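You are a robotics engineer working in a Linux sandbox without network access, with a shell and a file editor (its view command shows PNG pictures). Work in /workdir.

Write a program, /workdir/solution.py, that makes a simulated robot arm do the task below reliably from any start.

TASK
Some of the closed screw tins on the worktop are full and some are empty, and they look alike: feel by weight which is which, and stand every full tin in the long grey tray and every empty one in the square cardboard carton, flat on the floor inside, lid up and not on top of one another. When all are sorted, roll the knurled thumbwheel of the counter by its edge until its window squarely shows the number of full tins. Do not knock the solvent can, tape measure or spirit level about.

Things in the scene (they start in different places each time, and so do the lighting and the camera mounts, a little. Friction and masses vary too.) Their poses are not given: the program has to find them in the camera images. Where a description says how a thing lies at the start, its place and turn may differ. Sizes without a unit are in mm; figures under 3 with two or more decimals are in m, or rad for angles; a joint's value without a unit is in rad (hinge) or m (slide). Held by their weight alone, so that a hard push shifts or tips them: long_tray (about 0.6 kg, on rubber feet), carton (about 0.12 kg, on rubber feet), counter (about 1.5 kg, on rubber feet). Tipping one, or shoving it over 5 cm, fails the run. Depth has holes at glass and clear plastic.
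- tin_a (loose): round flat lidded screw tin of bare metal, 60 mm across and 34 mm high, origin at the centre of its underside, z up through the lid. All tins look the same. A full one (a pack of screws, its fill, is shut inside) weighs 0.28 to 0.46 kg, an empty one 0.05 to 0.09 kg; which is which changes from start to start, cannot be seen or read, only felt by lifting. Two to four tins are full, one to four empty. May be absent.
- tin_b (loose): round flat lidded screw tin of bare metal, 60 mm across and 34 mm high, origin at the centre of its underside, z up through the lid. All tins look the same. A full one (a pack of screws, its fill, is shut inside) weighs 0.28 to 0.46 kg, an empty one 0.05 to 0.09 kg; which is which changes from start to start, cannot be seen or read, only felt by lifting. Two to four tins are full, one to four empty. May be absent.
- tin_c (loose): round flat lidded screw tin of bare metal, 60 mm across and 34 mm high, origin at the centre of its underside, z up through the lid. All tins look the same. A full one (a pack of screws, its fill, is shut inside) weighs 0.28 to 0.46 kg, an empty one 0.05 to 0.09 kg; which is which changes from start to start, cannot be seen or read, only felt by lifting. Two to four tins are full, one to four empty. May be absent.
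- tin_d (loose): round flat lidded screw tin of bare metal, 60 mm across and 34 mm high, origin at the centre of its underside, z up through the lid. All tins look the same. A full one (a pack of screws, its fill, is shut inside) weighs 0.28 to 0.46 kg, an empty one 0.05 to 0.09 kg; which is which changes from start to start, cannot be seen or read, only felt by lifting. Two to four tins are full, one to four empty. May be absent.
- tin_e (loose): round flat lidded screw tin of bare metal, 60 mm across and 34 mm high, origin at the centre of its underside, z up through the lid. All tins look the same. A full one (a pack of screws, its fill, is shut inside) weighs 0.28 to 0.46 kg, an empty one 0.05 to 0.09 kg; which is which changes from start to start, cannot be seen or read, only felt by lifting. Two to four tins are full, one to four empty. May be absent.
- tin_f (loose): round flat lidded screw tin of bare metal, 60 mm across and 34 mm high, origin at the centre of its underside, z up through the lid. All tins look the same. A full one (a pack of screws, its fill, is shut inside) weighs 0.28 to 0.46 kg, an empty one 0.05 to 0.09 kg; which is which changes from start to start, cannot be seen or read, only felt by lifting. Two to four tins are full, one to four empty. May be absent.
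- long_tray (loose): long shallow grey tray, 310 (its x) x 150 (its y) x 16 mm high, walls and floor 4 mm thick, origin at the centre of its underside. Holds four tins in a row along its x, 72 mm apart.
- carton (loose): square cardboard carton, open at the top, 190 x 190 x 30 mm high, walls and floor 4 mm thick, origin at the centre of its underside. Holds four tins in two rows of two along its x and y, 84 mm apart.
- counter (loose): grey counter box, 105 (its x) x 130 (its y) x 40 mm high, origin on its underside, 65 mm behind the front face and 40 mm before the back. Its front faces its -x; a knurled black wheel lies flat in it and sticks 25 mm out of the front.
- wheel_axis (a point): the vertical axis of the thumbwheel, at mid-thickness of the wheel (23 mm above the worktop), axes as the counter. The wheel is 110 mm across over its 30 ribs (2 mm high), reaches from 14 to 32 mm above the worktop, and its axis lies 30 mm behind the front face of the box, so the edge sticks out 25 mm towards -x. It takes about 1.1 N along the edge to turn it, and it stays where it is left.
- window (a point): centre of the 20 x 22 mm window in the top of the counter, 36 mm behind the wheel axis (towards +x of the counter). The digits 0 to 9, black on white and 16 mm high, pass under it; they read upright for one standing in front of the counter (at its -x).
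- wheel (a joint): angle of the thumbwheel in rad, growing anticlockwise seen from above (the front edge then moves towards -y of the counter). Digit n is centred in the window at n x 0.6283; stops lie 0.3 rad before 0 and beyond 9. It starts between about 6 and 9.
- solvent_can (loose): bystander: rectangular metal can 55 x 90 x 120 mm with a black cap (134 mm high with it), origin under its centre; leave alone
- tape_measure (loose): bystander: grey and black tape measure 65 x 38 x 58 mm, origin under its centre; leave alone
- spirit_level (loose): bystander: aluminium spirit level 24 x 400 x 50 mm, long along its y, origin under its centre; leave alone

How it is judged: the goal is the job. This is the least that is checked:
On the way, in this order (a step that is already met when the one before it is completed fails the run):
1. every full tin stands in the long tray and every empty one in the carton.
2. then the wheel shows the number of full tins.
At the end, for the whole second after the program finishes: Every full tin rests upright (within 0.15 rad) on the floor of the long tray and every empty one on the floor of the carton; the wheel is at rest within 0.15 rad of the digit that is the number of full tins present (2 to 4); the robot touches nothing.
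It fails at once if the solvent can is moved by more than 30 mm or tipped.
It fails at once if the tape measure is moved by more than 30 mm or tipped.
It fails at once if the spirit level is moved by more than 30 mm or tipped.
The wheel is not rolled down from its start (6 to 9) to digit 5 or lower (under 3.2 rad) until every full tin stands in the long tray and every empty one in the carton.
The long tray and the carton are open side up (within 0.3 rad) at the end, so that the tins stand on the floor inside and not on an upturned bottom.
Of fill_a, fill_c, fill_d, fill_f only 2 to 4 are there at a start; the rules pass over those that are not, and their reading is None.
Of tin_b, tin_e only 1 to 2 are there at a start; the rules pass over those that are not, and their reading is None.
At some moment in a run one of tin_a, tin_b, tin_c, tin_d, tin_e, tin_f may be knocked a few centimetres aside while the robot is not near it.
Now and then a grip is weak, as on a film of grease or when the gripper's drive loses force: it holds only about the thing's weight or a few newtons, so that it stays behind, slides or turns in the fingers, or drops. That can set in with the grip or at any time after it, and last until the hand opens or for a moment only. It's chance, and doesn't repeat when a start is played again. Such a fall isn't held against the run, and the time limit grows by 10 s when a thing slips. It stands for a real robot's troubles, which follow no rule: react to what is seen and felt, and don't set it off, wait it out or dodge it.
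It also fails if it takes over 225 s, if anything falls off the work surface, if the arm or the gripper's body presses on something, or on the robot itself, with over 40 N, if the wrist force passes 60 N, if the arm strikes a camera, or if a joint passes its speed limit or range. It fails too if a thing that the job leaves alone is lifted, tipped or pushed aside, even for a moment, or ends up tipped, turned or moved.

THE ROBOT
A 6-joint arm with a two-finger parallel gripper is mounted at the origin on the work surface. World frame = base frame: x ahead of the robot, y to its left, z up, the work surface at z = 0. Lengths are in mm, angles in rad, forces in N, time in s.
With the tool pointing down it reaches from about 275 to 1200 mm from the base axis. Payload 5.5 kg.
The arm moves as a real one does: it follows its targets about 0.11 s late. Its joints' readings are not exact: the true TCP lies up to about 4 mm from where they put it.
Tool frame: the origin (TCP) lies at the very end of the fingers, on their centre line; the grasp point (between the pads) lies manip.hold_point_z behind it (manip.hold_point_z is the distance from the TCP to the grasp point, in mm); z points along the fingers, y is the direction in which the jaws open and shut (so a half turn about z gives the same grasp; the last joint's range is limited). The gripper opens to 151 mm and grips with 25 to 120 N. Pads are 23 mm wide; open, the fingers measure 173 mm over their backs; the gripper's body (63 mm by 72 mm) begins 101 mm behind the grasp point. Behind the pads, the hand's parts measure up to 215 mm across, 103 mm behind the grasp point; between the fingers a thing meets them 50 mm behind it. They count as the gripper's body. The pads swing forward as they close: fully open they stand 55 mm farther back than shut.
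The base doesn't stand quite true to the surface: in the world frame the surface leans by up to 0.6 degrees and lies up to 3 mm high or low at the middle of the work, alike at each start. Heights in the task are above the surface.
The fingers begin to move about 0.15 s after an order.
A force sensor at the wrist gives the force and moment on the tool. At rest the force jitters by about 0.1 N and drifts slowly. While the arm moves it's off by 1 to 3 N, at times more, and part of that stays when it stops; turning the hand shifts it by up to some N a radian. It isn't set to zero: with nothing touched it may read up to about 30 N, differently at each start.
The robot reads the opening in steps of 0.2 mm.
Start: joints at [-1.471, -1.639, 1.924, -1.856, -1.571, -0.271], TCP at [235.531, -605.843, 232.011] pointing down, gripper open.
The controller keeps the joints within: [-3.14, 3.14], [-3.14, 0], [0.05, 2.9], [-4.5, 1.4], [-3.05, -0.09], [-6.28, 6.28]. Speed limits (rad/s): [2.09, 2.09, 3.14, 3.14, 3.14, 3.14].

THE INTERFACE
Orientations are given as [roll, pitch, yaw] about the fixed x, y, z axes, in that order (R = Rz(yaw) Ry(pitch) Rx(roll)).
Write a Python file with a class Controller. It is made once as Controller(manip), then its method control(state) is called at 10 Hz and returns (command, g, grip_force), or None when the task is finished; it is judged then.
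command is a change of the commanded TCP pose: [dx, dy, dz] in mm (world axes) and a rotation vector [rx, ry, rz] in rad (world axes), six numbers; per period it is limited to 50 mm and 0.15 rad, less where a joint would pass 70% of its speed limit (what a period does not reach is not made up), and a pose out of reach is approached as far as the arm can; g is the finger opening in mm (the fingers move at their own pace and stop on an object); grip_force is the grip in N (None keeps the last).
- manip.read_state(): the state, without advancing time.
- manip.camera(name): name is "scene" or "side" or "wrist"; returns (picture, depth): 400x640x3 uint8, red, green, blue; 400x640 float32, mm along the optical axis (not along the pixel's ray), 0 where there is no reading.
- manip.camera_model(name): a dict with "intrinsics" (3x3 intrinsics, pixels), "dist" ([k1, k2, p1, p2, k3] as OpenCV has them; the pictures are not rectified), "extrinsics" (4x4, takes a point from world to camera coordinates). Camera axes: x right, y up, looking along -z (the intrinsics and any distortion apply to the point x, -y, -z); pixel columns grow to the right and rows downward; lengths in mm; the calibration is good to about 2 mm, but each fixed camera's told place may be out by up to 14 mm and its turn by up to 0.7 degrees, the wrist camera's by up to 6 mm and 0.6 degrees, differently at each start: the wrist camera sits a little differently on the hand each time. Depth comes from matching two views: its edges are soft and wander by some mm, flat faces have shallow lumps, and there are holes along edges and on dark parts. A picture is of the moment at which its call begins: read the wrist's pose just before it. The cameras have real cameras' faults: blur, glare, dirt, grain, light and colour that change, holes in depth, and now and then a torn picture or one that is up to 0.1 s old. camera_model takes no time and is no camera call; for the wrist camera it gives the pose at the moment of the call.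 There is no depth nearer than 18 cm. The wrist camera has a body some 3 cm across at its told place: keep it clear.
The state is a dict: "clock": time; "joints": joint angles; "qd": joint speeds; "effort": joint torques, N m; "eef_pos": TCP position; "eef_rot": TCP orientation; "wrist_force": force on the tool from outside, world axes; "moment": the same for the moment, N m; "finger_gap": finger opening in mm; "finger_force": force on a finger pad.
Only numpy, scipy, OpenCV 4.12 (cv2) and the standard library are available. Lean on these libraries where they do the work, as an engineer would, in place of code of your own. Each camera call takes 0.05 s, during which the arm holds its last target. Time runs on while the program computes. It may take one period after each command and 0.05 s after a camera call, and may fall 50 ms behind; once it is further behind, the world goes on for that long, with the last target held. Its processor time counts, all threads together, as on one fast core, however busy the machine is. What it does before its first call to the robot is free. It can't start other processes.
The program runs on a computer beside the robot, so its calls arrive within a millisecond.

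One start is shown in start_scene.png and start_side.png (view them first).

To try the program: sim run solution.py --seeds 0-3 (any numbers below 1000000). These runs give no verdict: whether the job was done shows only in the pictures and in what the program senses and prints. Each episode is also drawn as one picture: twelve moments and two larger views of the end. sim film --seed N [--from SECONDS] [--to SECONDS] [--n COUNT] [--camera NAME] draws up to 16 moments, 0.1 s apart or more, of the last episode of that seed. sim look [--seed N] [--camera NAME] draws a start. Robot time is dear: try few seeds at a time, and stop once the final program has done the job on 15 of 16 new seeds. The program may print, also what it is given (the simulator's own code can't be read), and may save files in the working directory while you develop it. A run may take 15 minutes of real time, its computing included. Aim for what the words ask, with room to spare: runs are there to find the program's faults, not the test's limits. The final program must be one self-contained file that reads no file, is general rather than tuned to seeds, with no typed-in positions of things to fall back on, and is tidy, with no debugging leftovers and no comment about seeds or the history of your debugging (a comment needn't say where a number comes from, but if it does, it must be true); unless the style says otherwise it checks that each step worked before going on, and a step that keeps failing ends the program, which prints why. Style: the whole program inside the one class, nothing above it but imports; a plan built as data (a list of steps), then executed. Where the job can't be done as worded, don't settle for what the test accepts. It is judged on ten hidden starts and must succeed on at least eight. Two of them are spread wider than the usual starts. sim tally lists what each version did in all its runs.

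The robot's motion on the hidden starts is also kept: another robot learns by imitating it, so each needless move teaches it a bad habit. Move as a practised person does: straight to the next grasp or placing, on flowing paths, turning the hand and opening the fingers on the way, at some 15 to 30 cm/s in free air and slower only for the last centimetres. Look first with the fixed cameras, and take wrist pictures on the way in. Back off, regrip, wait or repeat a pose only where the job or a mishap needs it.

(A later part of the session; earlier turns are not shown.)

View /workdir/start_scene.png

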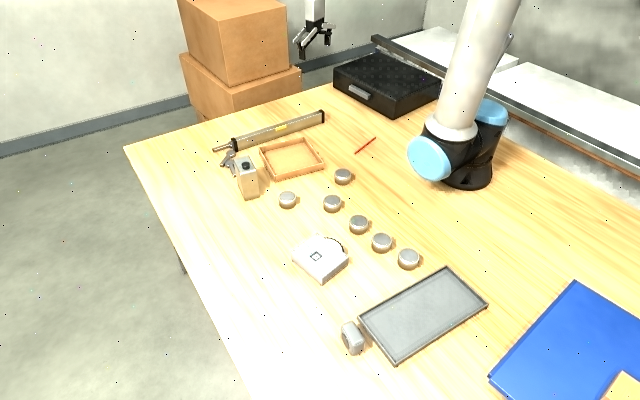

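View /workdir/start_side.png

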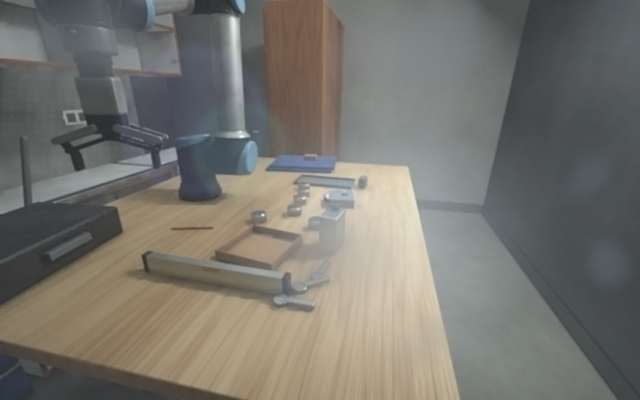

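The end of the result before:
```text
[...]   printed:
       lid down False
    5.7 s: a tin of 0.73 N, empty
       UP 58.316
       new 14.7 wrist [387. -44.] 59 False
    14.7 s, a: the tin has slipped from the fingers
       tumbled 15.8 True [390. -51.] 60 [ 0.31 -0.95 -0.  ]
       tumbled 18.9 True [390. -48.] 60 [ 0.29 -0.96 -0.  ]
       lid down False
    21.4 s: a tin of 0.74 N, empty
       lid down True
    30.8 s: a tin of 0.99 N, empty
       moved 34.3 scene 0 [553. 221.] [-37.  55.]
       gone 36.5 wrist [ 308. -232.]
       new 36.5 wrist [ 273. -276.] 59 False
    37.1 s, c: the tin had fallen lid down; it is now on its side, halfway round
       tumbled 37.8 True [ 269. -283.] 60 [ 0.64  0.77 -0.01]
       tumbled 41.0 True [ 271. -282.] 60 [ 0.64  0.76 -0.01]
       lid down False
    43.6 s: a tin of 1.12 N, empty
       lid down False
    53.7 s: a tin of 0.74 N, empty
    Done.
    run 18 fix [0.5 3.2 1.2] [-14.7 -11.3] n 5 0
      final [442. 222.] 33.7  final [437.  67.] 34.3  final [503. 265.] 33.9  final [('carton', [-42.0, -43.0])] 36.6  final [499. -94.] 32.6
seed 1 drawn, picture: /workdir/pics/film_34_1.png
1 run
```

```bash
cd /workdir; sed -n '425,800p' solution.py
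```

```bash
cd /workdir; sed -n '800,1200p' solution.py; awk 'length>125' solution.py | wc -l
```

```text
        for digit, segments in enumerate(self.SEGMENTS):
            local = cells @ self.turn(-digit * self.DIGIT_STEP) - [self.DIGIT_R, 0]
            distance = np.min([self.box_distance(local - bars[s][:2], np.array(bars[s][2:])) for s in segments], axis=0)
            dial = dial + np.exp(-0.5 * (distance / 0.9) ** 2)
        return dial

    def match_dial(self, view):
        """For each angle of the wheel, the correlation of the drawn ring with what can be seen of the real one."""
        step, half, steered_by = 0.4, 52, self.counter
        self.refine_counter(view)
        pose, self.counter = self.counter, steered_by if self.thumb.touching else self.counter
        grey = self.top_view(view, view.picture.astype(np.float32).mean(axis=2), pose, half, step, self.WHEEL_TOP, smooth=True)
        seen = np.isfinite(grey)
        grey = cv2.GaussianBlur(np.where(seen, grey, np.float32(255)), (0, 0), 1)
        paper = cv2.morphologyEx(grey, cv2.MORPH_CLOSE, cv2.getStructuringElement(cv2.MORPH_ELLIPSE, (11, 11)))
        cells = self.dial_cells()
        at = (cells / step + half // step).astype(np.float32)
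        ink, seen = (cv2.remap(image, at, None, cv2.INTER_LINEAR) for image in ((paper - grey) / (paper + 20), seen.astype(np.float32)))
        eye = self.to_local(pose, view.camera[:2, 3])
        through = cells + (eye - cells) * (self.CASE_TOP - self.WHEEL_TOP) / (view.camera[2, 3] - self.WHEEL_TOP)
        in_window = np.maximum(*(self.box_distance(xy - [self.DIGIT_R, 0], np.array([10.0, 9.0])) for xy in (cells, through))) < -0.5
        mask = (in_window | (through[..., 0] < self.CASE_CENTRE[0] - self.CASE_HALF[0] - 1.5)) & (seen > 0.99)
        if mask.sum() < 500:
            return np.zeros(self.DIAL_CELLS)
        ink = np.minimum(ink, np.percentile(ink[mask], 95))
        ink = (ink - ink[mask].mean()) * mask

        def sweep(image, ring):
            return np.fft.irfft((np.fft.rfft(image, axis=0) * np.fft.rfft(ring, axis=0).conj()).sum(axis=1))

        spread = sweep(mask, self.dial ** 2) - sweep(mask, self.dial) ** 2 / mask.sum()
        return sweep(ink, self.dial) / np.sqrt(np.maximum(spread, 1) * (ink ** 2).sum() + 1e-9)

    # ------------------------------------------------------------------ what is where

    def box_under(self, xy):
        """The container whose walls surround a tin at `xy`, if any."""
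        return next((box for box in self.boxes if self.box_distance(self.to_local(box.pose, xy), box.half) < -8), None)

    def is_sorted(self, tin):
        return (tin.full is not None and tin.top < self.TIN_H + self.FLOOR + 5
                and self.box_under(tin.xy) is (self.tray if tin.full else self.carton))

    def waiting_tins(self):
        """The unsorted tins; but first one that has slid across the slots of its container and left none free."""
        waiting = [tin for tin in self.tins if not self.is_sorted(tin)]
        for box in self.boxes if waiting else []:
            inside = [tin for tin in self.tins if self.is_sorted(tin) and self.box_under(tin.xy) is box]
            astray = [tin for tin in inside if np.linalg.norm(box.slots - self.to_local(box.pose, tin.xy), axis=1).min() > 12]
            if astray and len(inside) < len(box.slots) and self.free_slot(box, anywhere=False) is None:
                movable = [tin for tin in astray if self.best_yaw(tin.xy, self.GRASP + self.FLOOR, self.NARROW, tin)[1] > 2]
                return movable or waiting
        return waiting

    def level(self, xy):
        """Height of the worktop in the arm's own coordinates, from the wrist pictures taken so far."""
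        samples = np.array(self.levels)
        away = samples[:, :2] - xy
        weight = 1 / (1 + np.linalg.norm(away, axis=1) / 60)
        basis = np.vstack([np.c_[away, np.ones(len(away))] * weight[:, None], [[30, 0, 0], [0, 30, 0]]])
        return np.linalg.lstsq(basis, np.r_[samples[:, 2] * weight, 0, 0], rcond=None)[0][2]

    def observe(self):
        """Take a wrist picture and bring what is known up to date."""
        view = self.look("wrist")
        self.track(view)
        if self.held is not None:
            self.measure_load(view)
        return view

    def sight_tin(self, view, tin):
        return tin.sighted or (view.blur < 3 and self.fit_tumbled(view, tin))

    def track(self, view):
        """Match the lids in a picture to the known tins; take up new tins and forget those that are gone."""
        wrist, holding = view.name == "wrist", self.held is not None
        steady = wrist and view.blur < 3
        lids = self.find_lids(view, *((view.tcp[:2], 240) if wrist else (self.WORK_CENTRE, 600)))
        pairs = []
        if lids and self.tins:
            apart = np.array([[np.linalg.norm(lid.xy - tin.xy) for tin in self.tins] for lid in lids])
            pairs = [(lids[i], self.tins[j]) for i, j in zip(*linear_sum_assignment(np.minimum(apart, 75))) if apart[i, j] < 75]
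        if wrist:
            self.register(pairs, steady)
        for tin in self.tins:
            tin.sighted = False
        for lid, tin in pairs:
            tin.sighted, tin.standing, tin.doubtful, tin.axis = steady, True, False, np.array([0.0, 0.0, 1.0])
            if steady or np.linalg.norm(lid.xy - tin.xy) > (8 + view.blur if wrist else 15):
                tin.xy = lid.xy
            if steady or abs(lid.top - tin.top) > 6:
                tin.top, tin.middle = lid.top, lid.top - self.TIN_H / 2
        for tin in [t for t in self.tins if view.blur < 3 and not any(t is paired for _, paired in pairs)]:
            self.check_unmatched(view, tin)
        for lid in lids:
            new = lid.sure and not any(lid is paired for paired, _ in pairs)
            if new and len(self.tins) + holding < (self.MOST_TINS if steady else self.tin_count):
                self.add_tin(lid.xy, lid.top, standing=True)
        if len(self.tins) + holding < self.tin_count and view.blur < 3 and not holding:
            self.find_stray(view, tallest=110)
        self.tin_count = max(self.tin_count, sum(not tin.doubtful for tin in self.tins) + holding)

    def add_tin(self, xy, top, standing=False, surveyed=None):
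        """Take up a newly seen tin; the first one after a drop is the dropped one."""
        full, self.dropped = self.dropped and self.dropped.full, None
        self.clutter = self.clutter[np.linalg.norm(self.clutter[:, :2] - xy, axis=1) > (self.TIN_R + 15) * standing]
        self.tins.append(SimpleNamespace(xy=xy, top=top, middle=top - self.TIN_H / 2, axis=np.array([0.0, 0.0, 1.0]),
                                         full=full, standing=standing, doubtful=not standing, lid_down=False,
                                         sighted=False, surveyed=surveyed))

    def register(self, pairs, steady):
        """Shift what the scene camera found by the error that the wrist camera finds in the tins' places."""
        errors = {tuple(tin.surveyed): lid.xy - tin.surveyed for lid, tin in pairs if tin.surveyed is not None}
        if steady:
            self.scene_errors = {**errors, **self.scene_errors}
        errors = np.array(list((self.scene_errors or errors).values())).reshape(-1, 2)
        errors = errors[np.linalg.norm(errors, axis=1) < 42]
        if len(errors):
            # One of the tins may have been knocked since: go by those that agree best.
            apart = np.linalg.norm(errors[:, None] - errors, axis=-1)
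            typical = np.argmin(apart.sum(axis=1) + 0.1 * np.linalg.norm(errors, axis=1))
            shift = errors[apart[typical] < 12].mean(axis=0) - self.scene_fix
            self.scene_fix = self.scene_fix + shift
            for tin in self.tins:
                tin.xy = tin.xy + shift
            for places in (self.tray.pose, self.carton.pose, self.counter, self.clutter):
                places[..., :2] += shift

    def check_unmatched(self, view, tin):
        """A tin whose lid was not found may be hidden, or gone, or no longer standing level."""
        heights = self.top_view(view, view.height, np.append(tin.xy, 0), 30, 2, tin.middle + self.TIN_H / 2)
        middle = heights[9:-9, 9:-9]
        if np.mean(middle < self.TIN_H / 2) > 0.85:
            self.forget(tin)
        elif not np.any(heights > tin.top + 35) and np.mean(np.abs(middle - tin.top) > 5) > 0.45:
            tin.standing = False

    def forget(self, tin):
        self.tins = [t for t in self.tins if t is not tin]

    def obstacles(self, ignore=None, counter=True):
        """Points (x, y, height) on everything that stands on the worktop."""
        angles = np.linspace(0, 2 * np.pi, 128, endpoint=False)
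        circle = np.c_[np.cos(angles), np.sin(angles)]
        square = circle / np.abs(circle).max(axis=1, keepdims=True)
        outlines = [(tin.xy + self.TIN_R * circle[::4], tin.top) for tin in self.tins if tin is not ignore]
        outlines += [(self.to_world(box.pose, square * (box.half - inset)), box.rim) for box in self.boxes for inset in (0, 4)]
        if counter:
            outlines += [(self.to_world(self.counter, square * self.CASE_HALF + self.CASE_CENTRE), self.CASE_TOP),
                         (self.counter[:2] + self.WHEEL_R * circle[::2], self.WHEEL_TOP)]
        return np.vstack([self.clutter] + [np.c_[xy, np.full(len(xy), top)] for xy, top in outlines])

    def room(self, points, xy, yaws, height, gap):
        """For each yaw, the free space beside the hand when its TCP is `height` above the worktop at `xy`."""
        near = points[(np.linalg.norm(points[:, :2] - xy, axis=1) < 130) & (points[:, 2] > height + gap / 15 - 1)]
        away, rise = near[:, :2] - xy, near[:, 2:] - height
        cos, sin = np.cos(yaws)[:, None], np.sin(yaws)[:, None]
        local = np.stack([away[:, 0] * cos + away[:, 1] * sin, away[:, 1] * cos - away[:, 0] * sin], axis=-1)
        fingers, links, body = [self.PAD_HALF, gap / 2 + self.FINGER], [24, gap / 2 + 36], [38, max(gap / 2 + 30, 55)]
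        return self.box_distance(local, np.select([rise < 48, rise < 105], [fingers, links], body)).min(axis=1, initial=14)

    def best_yaw(self, xy, height, gap, ignore=None, yaws=None):
        """The yaw that gives the hand room at a spot with little turning, and that room."""
        outward, present = np.arctan2(xy[1], xy[0]), self.goal()[3]
        if yaws is None:
            yaws = np.append(outward + np.arange(-1.7, 1.71, 0.05), present)
        room = self.room(self.obstacles(ignore), xy, yaws, height, gap)
        best = np.argmin(-room + 3 * np.abs(yaws - present) + 1.5 * np.abs(yaws - outward))
        return yaws[best], room[best]

    def leaning_yaws(self, xy, pitch):
        """The yaws at which the pitched hand leans neither towards the robot nor onto anything."""
        outward, points = np.arctan2(xy[1], xy[0]), self.obstacles()
        tall = points[(points[:, 2] > 110 * np.cos(pitch) - 12) & (np.linalg.norm(points[:, :2] - xy, axis=1) < 320), :2]
        yaws = []
        for yaw in outward + np.arange(-2.4, 2.41, 0.1):
            lean = yaw + np.pi * (pitch < 0)
            if np.cos(lean - outward) > 0:
                under = self.to_local(np.append(xy, lean), tall) - [170, 0]
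                if not np.any(self.box_distance(under, np.array([130, 85])) < 0):
                    yaws.append(yaw)
        return np.array(yaws)

    def free_ground(self):
        """The nearest bare place on the worktop with room to lay a tin on its side."""
        spots = self.pose[:2] + self.grid(320, 40).reshape(-1, 2)
        spots = spots[(np.abs(np.linalg.norm(spots, axis=1) - 520) < 160) & (spots[:, 0] > self.BASE_R)]
        spots = spots[cKDTree(self.obstacles()[:, :2]).query(spots)[0] > 80]
        for spot in sorted(spots, key=lambda xy: np.linalg.norm(xy - self.pose[:2])):
            if len(self.leaning_yaws(spot, self.LAY_PITCH)) > 2:
                return spot
        raise self.Failed("there is no room to turn the tin over")

    def plan_grasp(self, tin):
        """Yaw, height and opening for gripping a tin: low and wide if there is room, else narrower and higher."""
        yaws, options = None, []
        if tin.axis[2] < np.cos(0.1):  # only the level diameter of a leaning tin can be gripped
            outward = np.arctan2(tin.xy[1], tin.xy[0])
            lean = outward + self.wrap(np.arctan2(tin.axis[1], tin.axis[0]) - outward, np.pi)
            yaws = lean + np.array([-0.15, 0, 0.15])
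        for raised, gap in ((0, self.OPEN), (0, self.NARROW), (9, self.NARROW), (18, self.NARROW)):
            height = max(tin.middle - self.TIN_H / 2, 0) + self.GRASP + raised
            yaw, room = self.best_yaw(tin.xy, height, gap, tin, yaws)
            if room > 3:
                return yaw, height, gap
            options.append((room - raised / 6, yaw, height, gap))
        return max(options)[1:]

    def free_slot(self, box, anywhere=True):
        """A spot in a container, in its frame, with room for a tin and the fingers; None if there is none."""
        others = np.array([self.to_local(box.pose, tin.xy) for tin in self.tins] + [[np.inf, 0]])
        nudged = (box.slots[:, None] + self.grid(7, 7).reshape(-1, 2)).reshape(-1, 2)
        for spots in [box.slots, nudged] + [self.grid(120, 6).reshape(-1, 2)] * anywhere:
            spots = spots[(self.box_distance(spots, box.half) < -self.TIN_R - 10)
                          & (np.linalg.norm(spots[:, None] - others, axis=-1).min(axis=1) > 2 * self.TIN_R + 5)]
            spots = spots[::len(spots) // 30 + 1]
            places = self.to_world(box.pose, spots)
            rooms = np.array([self.best_yaw(xy, self.GRASP + self.FLOOR, self.NARROW)[1] for xy in places])
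            if len(spots) and rooms.max() > 2:
                return spots[np.argmax(np.minimum(rooms, 8) - np.linalg.norm(places - self.pose[:2], axis=1) / 100)]
        return None

    # ------------------------------------------------------------------ moving

    @staticmethod
    def attitude(pose):
        return Rotation.from_euler("xyz", [np.pi, pose[4], pose[3]])

    def goal(self):
        """Where the hand will be when the queued motion has run."""
        return self.pose + self.queue.sum(axis=0)

    def shares(self, seconds):
        """The part of a move that falls to each period, with a soft start and end."""
        ramp = np.hanning(7 if seconds > 0.35 else 6)[1:-1]
        shares = np.convolve(np.ones(max(1, int(np.ceil(seconds / self.PERIOD)))), ramp)
        return shares / shares.sum()

    def profile(self, change, speed):
        return np.outer(self.shares(max(np.linalg.norm(change[:3]) / speed, np.linalg.norm(change[3:]) / self.TURN_RATE)), change)

    def enqueue(self, increments, delay=0):
        """Lay a motion over those already queued, so that one flows into the next. Returns when it ends."""
        delay = max(delay, 0)
        end = delay + len(increments)
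        self.queue = np.pad(self.queue, ((0, max(0, end - len(self.queue))), (0, 0)))
        self.queue[delay:end] += increments
        return end

    def glide(self, xy=None, z=None, yaw=None, pitch=None, speed=FAST, delay=0):
        """Queue a straight move of the coordinates that are given."""
        goal = self.goal()
        target = goal.copy()
        for where, value in ((slice(0, 2), xy), (2, z), (3, yaw), (4, pitch)):
            if value is not None:
                target[where] = value
        return self.enqueue(self.profile(target - goal, speed), delay)

    def brake(self):
        """Drop the queued motion: ease out of a level move, but take a descent back at once."""
        self.queue = np.outer([0.6, 0.25], self.queue[:1].sum(axis=0) * [1, 1, 0, 1, 1])
        behind = self.state["eef_pos"][2] - self.pose[2]
        if behind > 0.5:
            self.queue[0, 2] = 1.5 * behind

    def finish(self, settle=1):
        for _ in range(len(self.queue) and len(self.queue) + settle):
            yield
            self.check_grip()

    def guarded(self, limit):
        """Run the queued motion; stop short and return False if the force changes by more than `limit`."""
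        before = self.state["wrist_force"]
        while len(self.queue):
            yield
            self.check_grip()
            if np.linalg.norm(self.state["wrist_force"] - before) > limit:
                self.brake()
                yield from self.finish(settle=0)
                return False
        return True

    def travel(self, target, height):
        """Queue an arc to `height` above a pose: up, over all that is in the way, and down.

        Returns the numbers of periods until the hand sets off and until it is over the pose.
        """
        start, floor = self.goal(), self.level(target[:2])
        points, way = self.obstacles(), target[:2] - start[:2]
        along = np.clip((points[:, :2] - start[:2]) @ way / max(way @ way, 1), 0, 1)
        aside = np.linalg.norm(points[:, :2] - start[:2] - along[:, None] * way, axis=1)
        hang = self.footing()[1] if self.held is not None else 0
        needed = np.where(aside < 62, points[:, 2] + 15 + hang, points[:, 2] - 34)[aside < 100].max(initial=0)
        cruise, clear = floor + max(self.CRUISE, needed, height), 0
        across = self.profile(np.r_[way, 0, target[2] - start[3], 0], self.FAST)
        if cruise > start[2] + 5:
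            self.glide(z=cruise, speed=200)
        if cruise > self.pose[2] + 25:
            clear = int(np.argmax(self.pose[2] + np.cumsum(self.queue[:, 2]) > cruise - 25))
        if cruise < start[2] - 20:
            down = self.profile(np.array([0, 0, cruise - start[2], 0, 0]), 140)
            clear = max(0, len(down) + 3 - len(across))
            self.enqueue(down, len(across) - len(down) - 3)
        over = self.enqueue(across, clear)
        self.glide(z=floor + height, speed=200, delay=over - 2)
        return clear, over

    def approach(self, aim, height, opening, sight):
        """Fly to `height` above the pose that `aim` gives, correcting it from wrist pictures on the way in.

        Returns whether `sight` made out the target in a picture from above it.
        """
        def correct():
            seen = sight(self.observe())
            target, goal = aim(), self.goal()
            error = np.linalg.norm(target[:2] - goal[:2]) + 40 * abs(target[2] - goal[3])
            return seen, error, self.glide(xy=target[:2], yaw=target[2])

        clear, over = self.travel(aim(), height)
        pictures = [over - 3] if self.scene_errors else [over - 8, over - 3]
        tick = 0
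        while tick <= over:
            if tick == clear + 1:
                self.opening = opening
            if tick in pictures and tick > clear + 2:
                _, error, end = correct()
                if error > 6:
                    over = max(over, tick + end - 1)
            yield
            tick += 1
            self.check_grip()
        for _ in range(4):
            seen, error, end = correct()
            done = seen and error < 15
            for _ in range(int(error // 7) if done else end + 1 if error > 3 else 1):
                yield
                self.check_grip()
            if done:
                return True
        return False

    # ------------------------------------------------------------------ feeling and holding

    def feel(self, periods):
        """Mean force on the hand over the next periods."""
        total = 0
        for _ in range(periods):
            yield
            total = total + self.state["wrist_force"]
        return total / periods

    def note_rest_force(self, force):
        self.rest_forces.append((self.pose[3], force[:2]))

    def force_bias(self, tare):
        """The sensor's level zero as a function of yaw: a part of it turns with the hand."""
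        basis = np.vstack([np.c_[self.turn(yaw), np.eye(2)] for yaw, _ in self.rest_forces] + [0.1 * np.eye(2, 4)])
        turning = np.linalg.lstsq(basis, np.concatenate([force for _, force in self.rest_forces] + [[0, 0]]), rcond=None)[0][:2]
        fixed = tare[:2] - self.turn(self.pose[3]) @ turning
        return lambda yaw: fixed + self.turn(yaw) @ turning

    def close_fingers(self):
        """Wait until the closing fingers have stopped."""
        for _ in range(12):
            before = self.state["finger_gap"]
            yield
            gap = self.state["finger_gap"]
            if gap < self.NARROW - 3 and (before - gap < 0.5 or (gap < 2 * self.TIN_R + 2 and self.state["finger_force"] > 0.6 * self.GRIP)):
                return

    def check_grip(self):
        if self.held is not None and self.state["finger_gap"] < 2 * self.TIN_R - 6:
            raise self.Failed("the tin has slipped from the fingers")

    def in_hand_frame(self, view):
        """The points near the fingers, in the tool frame."""
```

```text
        """The points near the fingers, in the tool frame."""
        return (view.points[view.depth < 300] - view.tcp) @ view.hand

    def calibrate(self, view):
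        """Correct the wrist camera's place on the hand by where it sees the two pads."""
        points, fixes = self.in_hand_frame(view), []
        tip = -55 * (view.gap / 151) ** 2.7
        points = points[(np.abs(points[:, 0]) < 25) & (points[:, 2] > tip - 30) & (points[:, 2] < tip + 10)]
        for side in (-1, 1):
            pad = points[np.abs(side * points[:, 1] - view.gap / 2 - 4) < 15]
            if len(pad) < 80:
                return
            front = np.percentile(pad[:, 0], 85)
            face = pad[pad[:, 0] < front - 5]
            y = np.median(face[:, 1]) if len(face) > 40 else np.inf
            face = face[np.abs(face[:, 1] - y) < 1.5]
            edge = pad[(np.abs(side * (pad[:, 1] - y) - self.FINGER / 2) < 3.5) & (pad[:, 0] > front - 4)]
            if len(face) < 40 or len(edge) < 10:
                return
            fixes.append([self.PAD_HALF - np.median(edge[:, 0]), side * view.gap / 2 - y, tip - 1 - np.percentile(face[:, 2], 97)])
        if abs(fixes[0][1] - fixes[1][1]) < 2.5:
            self.wrist_fix, self.calibrated = np.mean(fixes, axis=0), True

    def measure_load(self, view):
        """Fit the held tin's section (tool x, tool z, tilt) to the strip of it that shows between the fingers."""
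        points = self.in_hand_frame(view)
        strip = points[(np.abs(points[:, 1]) < 8) & (np.abs(points[:, 0]) < 50) & (np.abs(points[:, 2] + 15) < 42)][:, ::2]
        strip = strip[::len(strip) // 200 + 1]
        section = lambda xz: self.box_distance(xz, np.array([self.BODY_R, self.TIN_H / 2]))
        for change in ([0, 0, 0], [0, 12, 0], [0, 0, 0.6], [0, 0, -0.6]) if len(strip) > 80 else ():
            load = self.fit_pose(self.load + change, strip, section, 1.0)
            local = self.to_local(load, strip)
            facing = strip[:, 1] < load[1] + 12  # the camera sees only the upper side
            if np.mean((np.abs(section(local)) < 2.5) & facing) > 0.7:
                self.load = load
                return

    def is_lid_down(self, view):
        """Whether the held tin's wall is wider at the bottom than at the top."""
        points = self.in_hand_frame(view)
        ahead, below = self.to_local(self.load, points[:, ::2]).T
        radius = np.hypot(ahead, points[:, 1])
        wall = (ahead > 0) & (np.abs(points[:, 1]) < 18) & (np.abs(radius - self.BODY_R) < 4)
        top, bottom = (radius[wall & (np.abs(below - middle) < 4)] for middle in (-10, 10))
        return bool(abs(self.load[2]) < 0.65 and min(len(top), len(bottom)) > 30 and np.median(bottom) > np.median(top) + 0.3)

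    def righting_pitch(self):
        """The pitch at which to let go: it brings a steeply held tin so near upright that it falls flat."""
        if self.held.lid_down:
            return self.LAY_PITCH
        return -np.sign(self.load[2]) * min(abs(self.load[2]) - 0.3, 1.0) if abs(self.load[2]) > 0.65 else 0

    def footing(self, pitch=0):
        """How far ahead of the TCP the held tin will come to stand, and how far it hangs below the TCP."""
        load = np.append(self.turn(pitch) @ self.load[:2], self.load[2] + pitch)
        side = np.sign(load[2])
        ahead, below = self.to_world(load, [side * self.TIN_R, self.TIN_H / 2])
        return ahead - side * self.TIN_R, below

    # ------------------------------------------------------------------ geometry

    @staticmethod
    def turn(angle):
        c, s = np.cos(angle), np.sin(angle)
        return np.array([[c, -s], [s, c]])

    @staticmethod
    def wrap(angle, period=2 * np.pi):
        return (angle + period / 2) % period - period / 2

    def to_local(self, pose, xy):
        return (xy - pose[:2]) @ self.turn(pose[2])

    def to_world(self, pose, xy):
        return np.asarray(xy) @ self.turn(pose[2]).T + pose[:2]

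    @staticmethod
    def box_distance(xy, half):
        """Signed distance of points from a centred rectangle, negative inside."""
        d = np.abs(xy) - half
        return np.linalg.norm(np.maximum(d, 0), axis=-1) + np.minimum(d.max(axis=-1), 0)

    @staticmethod
    def grid(half, step):
        """Coordinates of the cells of a square map about its centre; x runs along the columns."""
        axis = np.arange(-(half // step), half // step + 1) * float(step)
        return np.stack(np.meshgrid(axis, axis), axis=-1)

    # ------------------------------------------------------------------ pictures

    def look(self, name, frames=1):
        """Take a picture; return it with its points and their heights above the worktop."""
        state = self.manip.read_state()
        model = self.manip.camera_model(name)
        picture, depth = self.manip.camera(name)
        if frames > 1:
            depth = np.sort([depth] + [self.manip.camera(name)[1] for _ in range(frames - 1)], axis=0)[frames // 2]
        depth = np.where(depth > 0, depth, np.float32("nan"))
        hand = Rotation.from_euler("xyz", state["eef_rot"]).as_matrix()
        lag = self.pose[:3] - state["eef_pos"] if name == "wrist" else np.zeros(3)  # also the error of a late picture
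        view = SimpleNamespace(name=name, model=model, picture=picture, depth=depth, hand=hand,
                               tcp=state["eef_pos"], gap=state["finger_gap"], blur=np.linalg.norm(lag[:2]))
        self.project(view)
        if name == "wrist" and not self.calibrated and self.opening >= self.OPEN and abs(view.gap - self.opening) < 1:
            self.calibrate(view)
            self.project(view)
        view.plane = self.fit_worktop(view.points[::6, ::6].reshape(-1, 3))
        view.height = cv2.transform(view.points, np.array([[-view.plane[0], -view.plane[1], 1, -view.plane[2]]]))
        if name == "wrist" and abs(lag[2]) < 2.5:
            self.levels.append([*view.tcp[:2], view.plane @ [*view.tcp[:2], 1]])
        return view

    def project(self, view):
        view.camera = np.linalg.inv(view.model["extrinsics"]) @ np.diag([1.0, -1.0, -1.0, 1.0])
        view.camera[:3, 3] += view.hand @ self.wrist_fix if view.name == "wrist" else np.append(self.scene_fix, 0)
        view.points = cv2.transform(self.rays[view.name] * view.depth[..., None], view.camera[:3])

    def fit_worktop(self, points):
        """Plane z = a x + b y + c through the bare worktop."""
        points = points[(np.abs(points[:, 2]) < 45) & (self.box_distance(points[:, :2] - self.WORK_CENTRE, self.WORK_HALF) < 0)]
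        for box in self.boxes:
            points = points[self.box_distance(self.to_local(box.pose, points[:, :2]), box.half) > 15]
        if len(points) < 200:
            raise self.Failed("the picture shows too little of the worktop")
        basis = np.c_[points[:, :2], np.ones(len(points))]
        plane = np.array([0, 0, np.median(points[:, 2])])
        for band in (14, 8, 5, 3, 3):
            near = np.abs(basis @ plane - points[:, 2]) < band
            plane = np.linalg.lstsq(basis[near], points[near, 2], rcond=None)[0]
        return plane

    def top_view(self, view, image, pose, half, step, level, smooth=False):
        """Resample an image as a square map about `pose`, true to scale `level` above the worktop.

        What lies outside the picture comes out as infinite.
        """
        cells = int(half // step)
        ground = np.c_[self.turn(pose[2]) * step, self.to_world(pose, [-cells * step] * 2)]
        lift = np.vstack([ground, view.plane[:2] @ ground + [0, 0, view.plane[2] + level], [0, 0, 1]])
        to_camera = (np.linalg.inv(view.camera) @ lift)[:3]
        maps = cv2.initUndistortRectifyMap(view.model["intrinsics"], view.model["dist"], np.linalg.inv(to_camera),
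                                           np.eye(3), (2 * cells + 1,) * 2, cv2.CV_32FC1)
        return cv2.remap(image, *maps, cv2.INTER_LINEAR if smooth else cv2.INTER_NEAREST, borderValue=np.inf)

    # ------------------------------------------------------------------ finding things

    @staticmethod
    def share(hits, known, stencil):
        """At each cell, the share of the known cells under the stencil that are hits."""
        stencil = stencil.astype(np.float32) / stencil.sum()
        hits, known = (cv2.filter2D(m.astype(np.float32), -1, stencil, borderType=cv2.BORDER_CONSTANT) for m in (hits, known))
        return hits / np.maximum(known, 0.45)

    def search(self, view, level, reach, yaws, parts):
        """Score and pose of the best place for a shape. Its parts are (stencil, lowest, highest, weight)."""
        half, step = self.WORK_HALF[1], 8
        heights = self.top_view(view, view.height, np.append(self.WORK_CENTRE, 0), half, step / 2, level)
        crop = int(half - self.WORK_HALF[0]) // step
        layers = [cv2.blur(((heights > low) & (heights < high)).astype(np.float32), (3, 3))[::2, ::2][:, crop:-crop]
                  for _, low, high, _ in parts]
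        cells, best = self.grid(reach, step), (-np.inf, None)
        for yaw in yaws:
            score = 0
            for layer, (shape, _, _, weight) in zip(layers, parts):
                stencil = shape(cells @ self.turn(yaw)).astype(np.float32)
                score = score + cv2.filter2D(layer, -1, stencil * (weight / stencil.sum()), borderType=cv2.BORDER_CONSTANT)
            _, top, _, at = cv2.minMaxLoc(score)
            if top > best[0]:
                best = (top, np.append(self.WORK_CENTRE - self.WORK_HALF + np.array(at) * step, yaw))
        return best

    def search_box(self, view, box):
        edge = lambda xy: self.box_distance(xy, box.half - 2)
        low = 4 + 0.3 * (box.rim - 4)
        return self.search(view, 0.7 * box.rim, np.hypot(*box.half) + 24, np.arange(-box.period / 2, box.period / 2, 0.1), [
            (lambda xy: np.abs(edge(xy)) < 5, low, box.rim + 5, 1.0),
            (lambda xy: edge(xy) < -24, low, np.inf, -1.0),
            (lambda xy: np.abs(edge(xy) - 20) < 4, low, np.inf, -0.5)])

    def search_counter(self, view):
        case = lambda xy: self.box_distance(xy - self.CASE_CENTRE, self.CASE_HALF)
        wheel = lambda xy: np.linalg.norm(xy, axis=-1) - self.WHEEL_R
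        return self.search(view, self.CASE_TOP - 2, 120, np.arange(-np.pi, np.pi, np.pi / 12), [
            (lambda xy: case(xy) < 0, self.CASE_TOP - 5, self.CASE_TOP + 6, 1.0),
            (lambda xy: (case(xy) > 3) & (wheel(xy) < -3), self.WHEEL_TOP - 10, self.WHEEL_TOP + 4, 0.3),
            (lambda xy: np.abs(np.minimum(case(xy), wheel(xy)) - 10) < 5, self.WHEEL_TOP - 6, np.inf, -1.0)])

    def fit_pose(self, pose, points, distance, scale):
        """Move a pose until the points lie on the outline `distance` = 0. What they leave open stays as it was."""
        def misfit(change):
            return np.r_[distance(self.to_local(pose + change, points)), change * [0.3, 0.3, 30]]
        change = np.zeros(3)
        for width in (4 * scale, scale):
            change = least_squares(misfit, change, loss="cauchy", f_scale=width, x_scale=[1, 1, 0.01], max_nfev=12).x
        return pose + change

    def refine_box(self, view, box):
        """Fit the tray or the carton to the points on its rim."""
        points = view.points[(view.height > 4 + 0.45 * (box.rim - 4)) & (view.height < box.rim + 3)][:, :2]
        points = points[np.abs(self.box_distance(self.to_local(box.pose, points), box.half - 2)) < 20]
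        for tin in self.tins:
            points = points[np.linalg.norm(points - tin.xy, axis=1) > self.TIN_R + 6]
        if len(points) < 150:
            return False
        box.pose = self.fit_pose(box.pose, points[::len(points) // 400 + 1], lambda xy: self.box_distance(xy, box.half - 2), 2.0)
        return True

    def outline(self, view, pose, half, level, low):
        """Points, in the frame of `pose`, on the outlines of what stands between `low` and just over `level`."""
        heights = self.top_view(view, view.height, pose, half, 1, level)
        mask = ((heights > low) & (heights < level + 8)).astype(np.uint8)
        mask = cv2.morphologyEx(mask, cv2.MORPH_CLOSE, np.ones((3, 3), np.uint8))
        contours = [c[:, 0] for c in cv2.findContours(mask, cv2.RETR_EXTERNAL, cv2.CHAIN_APPROX_NONE)[0] if len(c) > 30]
        cells = np.vstack(contours or [np.empty((0, 2), int)])
        hidden = cv2.dilate((heights > level + 8).astype(np.uint8), np.ones((7, 7), np.uint8))
        return cells[hidden[cells[:, 1], cells[:, 0]] == 0] - float(half)

    def refine_counter(self, view):
        """Fit the counter to the outline of its top."""
        edge = lambda xy: self.box_distance(xy - self.CASE_CENTRE, self.CASE_HALF - 1)
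        points = self.outline(view, self.counter, 110, self.CASE_TOP, self.CASE_TOP - 4)
        points = points[np.abs(edge(points)) < 15]
        if len(points) < 200:
            return False
        self.counter = self.fit_pose(self.counter, self.to_world(self.counter, points), edge, 1.0)
        return True

    def find_lids(self, view, centre, half):
        """Centres and heights of the level lids within a square."""
        step, level = 3, self.TIN_H + 2
        heights = self.top_view(view, view.height, np.append(centre, 0), half, step, level)
        known, radius = heights < level + 12, np.linalg.norm(self.grid(45, step), axis=-1)
        score = (self.share(np.abs(heights - level) < 7, known, radius < self.TIN_R - 5)
                 - self.share(known & (heights > level - 9), known, (radius > self.TIN_R + 5) & (radius < self.TIN_R + 12)))
        lids = []
        while True:
            _, top, _, at = cv2.minMaxLoc(score)
            if top < 0.55:
                return lids
            cv2.circle(score, at, 45 // step, 0, -1)
            guess = centre + (np.array(at) - half // step) * step
            on_counter = self.box_distance(self.to_local(self.counter, guess) - self.CASE_CENTRE, self.CASE_HALF) < 10
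            if not on_counter and np.linalg.norm(guess) > self.BASE_R and (lid := self.fit_lid(view, guess)):
                lids.append(lid)

    def find_clutter(self, view):
        """Points (x, y, height) on all else that stands on the worktop."""
        steady = cv2.morphologyEx(np.nan_to_num(view.depth), cv2.MORPH_GRADIENT, np.ones((3, 3), np.uint8)) < 30
        chosen = steady & (view.height > 20) & (view.height < 190)
        xy, height = view.points[chosen][:, :2], view.height[chosen]
        known = [np.linalg.norm(xy - tin.xy, axis=1) - self.TIN_R for tin in self.tins]
        known += [self.box_distance(self.to_local(box.pose, xy), box.half) for box in self.boxes]
        known += [self.box_distance(self.to_local(self.counter, xy), np.array([75, 65]))]
        keep = (np.min(known, axis=0) > 30) | (height > 47)
        keep &= (np.linalg.norm(xy, axis=1) > self.BASE_R) & (self.box_distance(xy - self.WORK_CENTRE, self.WORK_HALF) < 0)
        points = np.c_[xy, height][keep]
        points = points[np.argsort(-points[:, 2])]
        return points[np.unique(points[:, :2] // 8, axis=0, return_index=True)[1]].astype(float)

    def fit_lid(self, view, guess):
        """Fit a circle to the outline of a lid; None if what lies there is not round."""
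        pose = np.append(guess, 0)
        slack = 2.0 if view.name == "wrist" else 5.0
        middle = self.top_view(view, view.height, pose, 16, 2, self.TIN_H + 2)
        middle = middle[middle < self.TIN_H + 20]
        if middle.size < 20:
            return None
        top = float(np.median(middle))
        if not -slack - 1 < top - self.TIN_H < self.FLOOR + slack or np.mean(np.abs(middle - top) < slack) < 0.8:
            return None
        points = self.outline(view, pose, 44, top, top - 3 * slack)
        points = points[np.abs(np.linalg.norm(points, axis=1) - self.TIN_R) < 11]
        if len(points) < 50:
            return None
        centre = np.zeros(2)
        for width in (6, 4, 3, slack, slack, slack):
            radius = np.linalg.norm(points - centre, axis=1)
            off = radius - (self.TIN_R - 1)
            weight = 1 / (1 + (off / width) ** 2)
            centre += np.linalg.lstsq((points - centre) * (weight / radius)[:, None], off * weight, rcond=None)[0]
        on_circle = points[np.abs(off) < slack] - centre
        sectors = np.unique(np.arctan2(on_circle[:, 1], on_circle[:, 0]) // (np.pi / 12))
        around = self.top_view(view, view.height, np.append(guess + centre, 0), 44, 2, top)
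        around = around[np.abs(np.linalg.norm(self.grid(44, 2), axis=-1) - self.TIN_R - 11) < 3]
        if len(sectors) < 12 or np.mean(np.abs(around - top) < 9) > 0.25:
            return None
        return SimpleNamespace(xy=guess + centre, top=top, sure=len(sectors) >= 15 and np.mean(around < top - 12) > 0.62)

    def unexplained(self, view, ignore=None):
        """Points (x, y, height) above the worktop that belong neither to the hand nor to anything known."""
        slack, jump = (4, 9) if view.name == "wrist" else (12, 30)
        smooth = cv2.morphologyEx(np.nan_to_num(view.depth), cv2.MORPH_GRADIENT, np.ones((3, 3), np.uint8)) < jump
        chosen = smooth & (view.height > 14) & (view.height < 110)
        points = np.c_[view.points[chosen][:, :2], view.height[chosen]][::2 if view.name == "wrist" else 1]
        xy, height = points[:, :2], points[:, 2]
        hand = self.to_local(self.pose[[0, 1, 3]], xy)
        known = [(np.linalg.norm(xy - tin.xy, axis=1) - self.TIN_R, tin.top) for tin in self.tins if tin is not ignore]
        known += [(np.abs(self.box_distance(self.to_local(box.pose, xy), box.half - 2)) - 2, box.rim) for box in self.boxes]
        known += [(self.box_distance(self.to_local(self.counter, xy) - self.CASE_CENTRE, self.CASE_HALF), self.CASE_TOP),
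                  (np.linalg.norm(xy - self.counter[:2], axis=1) - self.WHEEL_R, self.WHEEL_TOP),
                  (np.linalg.norm(xy, axis=1) - self.BASE_R, np.inf),
                  (-self.box_distance(xy - self.WORK_CENTRE, self.WORK_HALF), np.inf),
                  (cKDTree(self.clutter[:, :2]).query(xy, distance_upper_bound=30)[0] - 8, np.inf)]
        keep = ~np.any([(outside < slack) & (height < top + slack / 2 + 1) for outside, top in known], axis=0)
        rise = height - (view.tcp[2] - view.plane @ [*view.tcp[:2], 1])
        fingers = self.box_distance(np.abs(hand) - [0, view.gap / 2 + 5], np.array([self.PAD_HALF, 7])) < slack
        keep &= ~((rise > -slack) & fingers) & ~((rise > 40) & (self.box_distance(hand, np.array([40, 90])) < slack))
        return points[keep]

    def find_stray(self, view, tallest):
        """Take up a tin whose lid was not found, as a lone lump of unexplained points. Returns whether there is one."""
        points, least = self.unexplained(view), 300 if view.name == "wrist" else 50
        if len(points) < least:
            return False
        tree, probes = cKDTree(points[:, :2]), points[::len(points) // 250 + 1, :2]
        inside, about = (tree.query_ball_point(probes, radius, return_length=True) for radius in (42, 75))
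        for k in np.argsort(-inside):
            if inside[k] > least and about[k] < 1.2 * inside[k]:
                lump = points[tree.query_ball_point(probes[k], 45)]
                top = np.percentile(lump[:, 2], 95)
                if self.TIN_H - 3 < top < tallest and lump[:, :2].std(axis=0).min() > 6:
                    self.add_tin(lump[:, :2].mean(axis=0), top)
                    return True
        return False

    def fit_tumbled(self, view, tin):
        """Fit a lidded cylinder in any attitude to a tin whose lid is not found level. Returns whether it fits."""
        def axis(fit):
            return Rotation.from_rotvec([fit[3], fit[4], 0]).as_matrix()[:, 2]

        def distance(fit, lid_end):
            along = lid_end * (points - fit[:3]) @ axis(fit)
            across = np.sqrt(np.maximum(np.sum((points - fit[:3]) ** 2, axis=1) - along ** 2, 0))
            body = self.box_distance(np.c_[across, along], np.array([self.BODY_R, self.TIN_H / 2]))
            lid = self.box_distance(np.c_[across, along - (self.TIN_H - self.LID_H) / 2], np.array([self.TIN_R, self.LID_H / 2]))
            return np.minimum(body, lid)

        def solve(start, lid_end):
            return least_squares(distance, start, args=(lid_end,), loss="cauchy", f_scale=1.5, x_scale=[1, 1, 1, 0.04, 0.04], max_nfev=20)

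        points = self.unexplained(view, ignore=tin)
        points = points[np.linalg.norm(points[:, :2] - tin.xy, axis=1) < 55]
        if len(points) < 250:
            return False
        points, middle = points[::len(points) // 600 + 1], np.median(points, axis=0)
        normal = np.linalg.svd(points - middle, full_matrices=False)[2][2]
        normal *= np.sign(normal[2])
        starts = [np.r_[middle - 15 * normal, -normal[1], normal[0]]]
        starts += [np.r_[middle - [0, 0, 22], 1.4 * self.turn(angle)[0]] for angle in np.arange(4) * np.pi / 4]
        for start in starts:
            fit, lid_end = solve(start, 1), 1
            if abs(axis(fit.x)[2]) > 0.4:
                lid_end = np.sign(axis(fit.x)[2])
            elif (turned := solve(fit.x, -1)).cost < fit.cost:
                fit, lid_end = turned, -1
            up = lid_end * axis(fit.x)
            reach = self.TIN_H / 2 * abs(up[2]) + self.TIN_R * np.hypot(up[0], up[1])
            if np.mean(np.abs(fit.fun) < 2) > 0.85 and -5 < fit.x[2] - reach < self.CASE_TOP + 5:
                tin.xy, tin.middle, tin.top, tin.axis = fit.x[:2], fit.x[2], fit.x[2] + reach, up
                tin.standing, tin.doubtful = up[2] > np.cos(0.08), False
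                return True
        return False

    @staticmethod
    def pixel_rays(model):
        """The ray through each pixel, scaled to unit depth."""
        x, y = cv2.initInverseRectificationMap(model["intrinsics"], model["dist"], np.eye(3), np.eye(3), (640, 400), cv2.CV_32FC1)
        return np.dstack([x, y, np.ones_like(x)])
18
```

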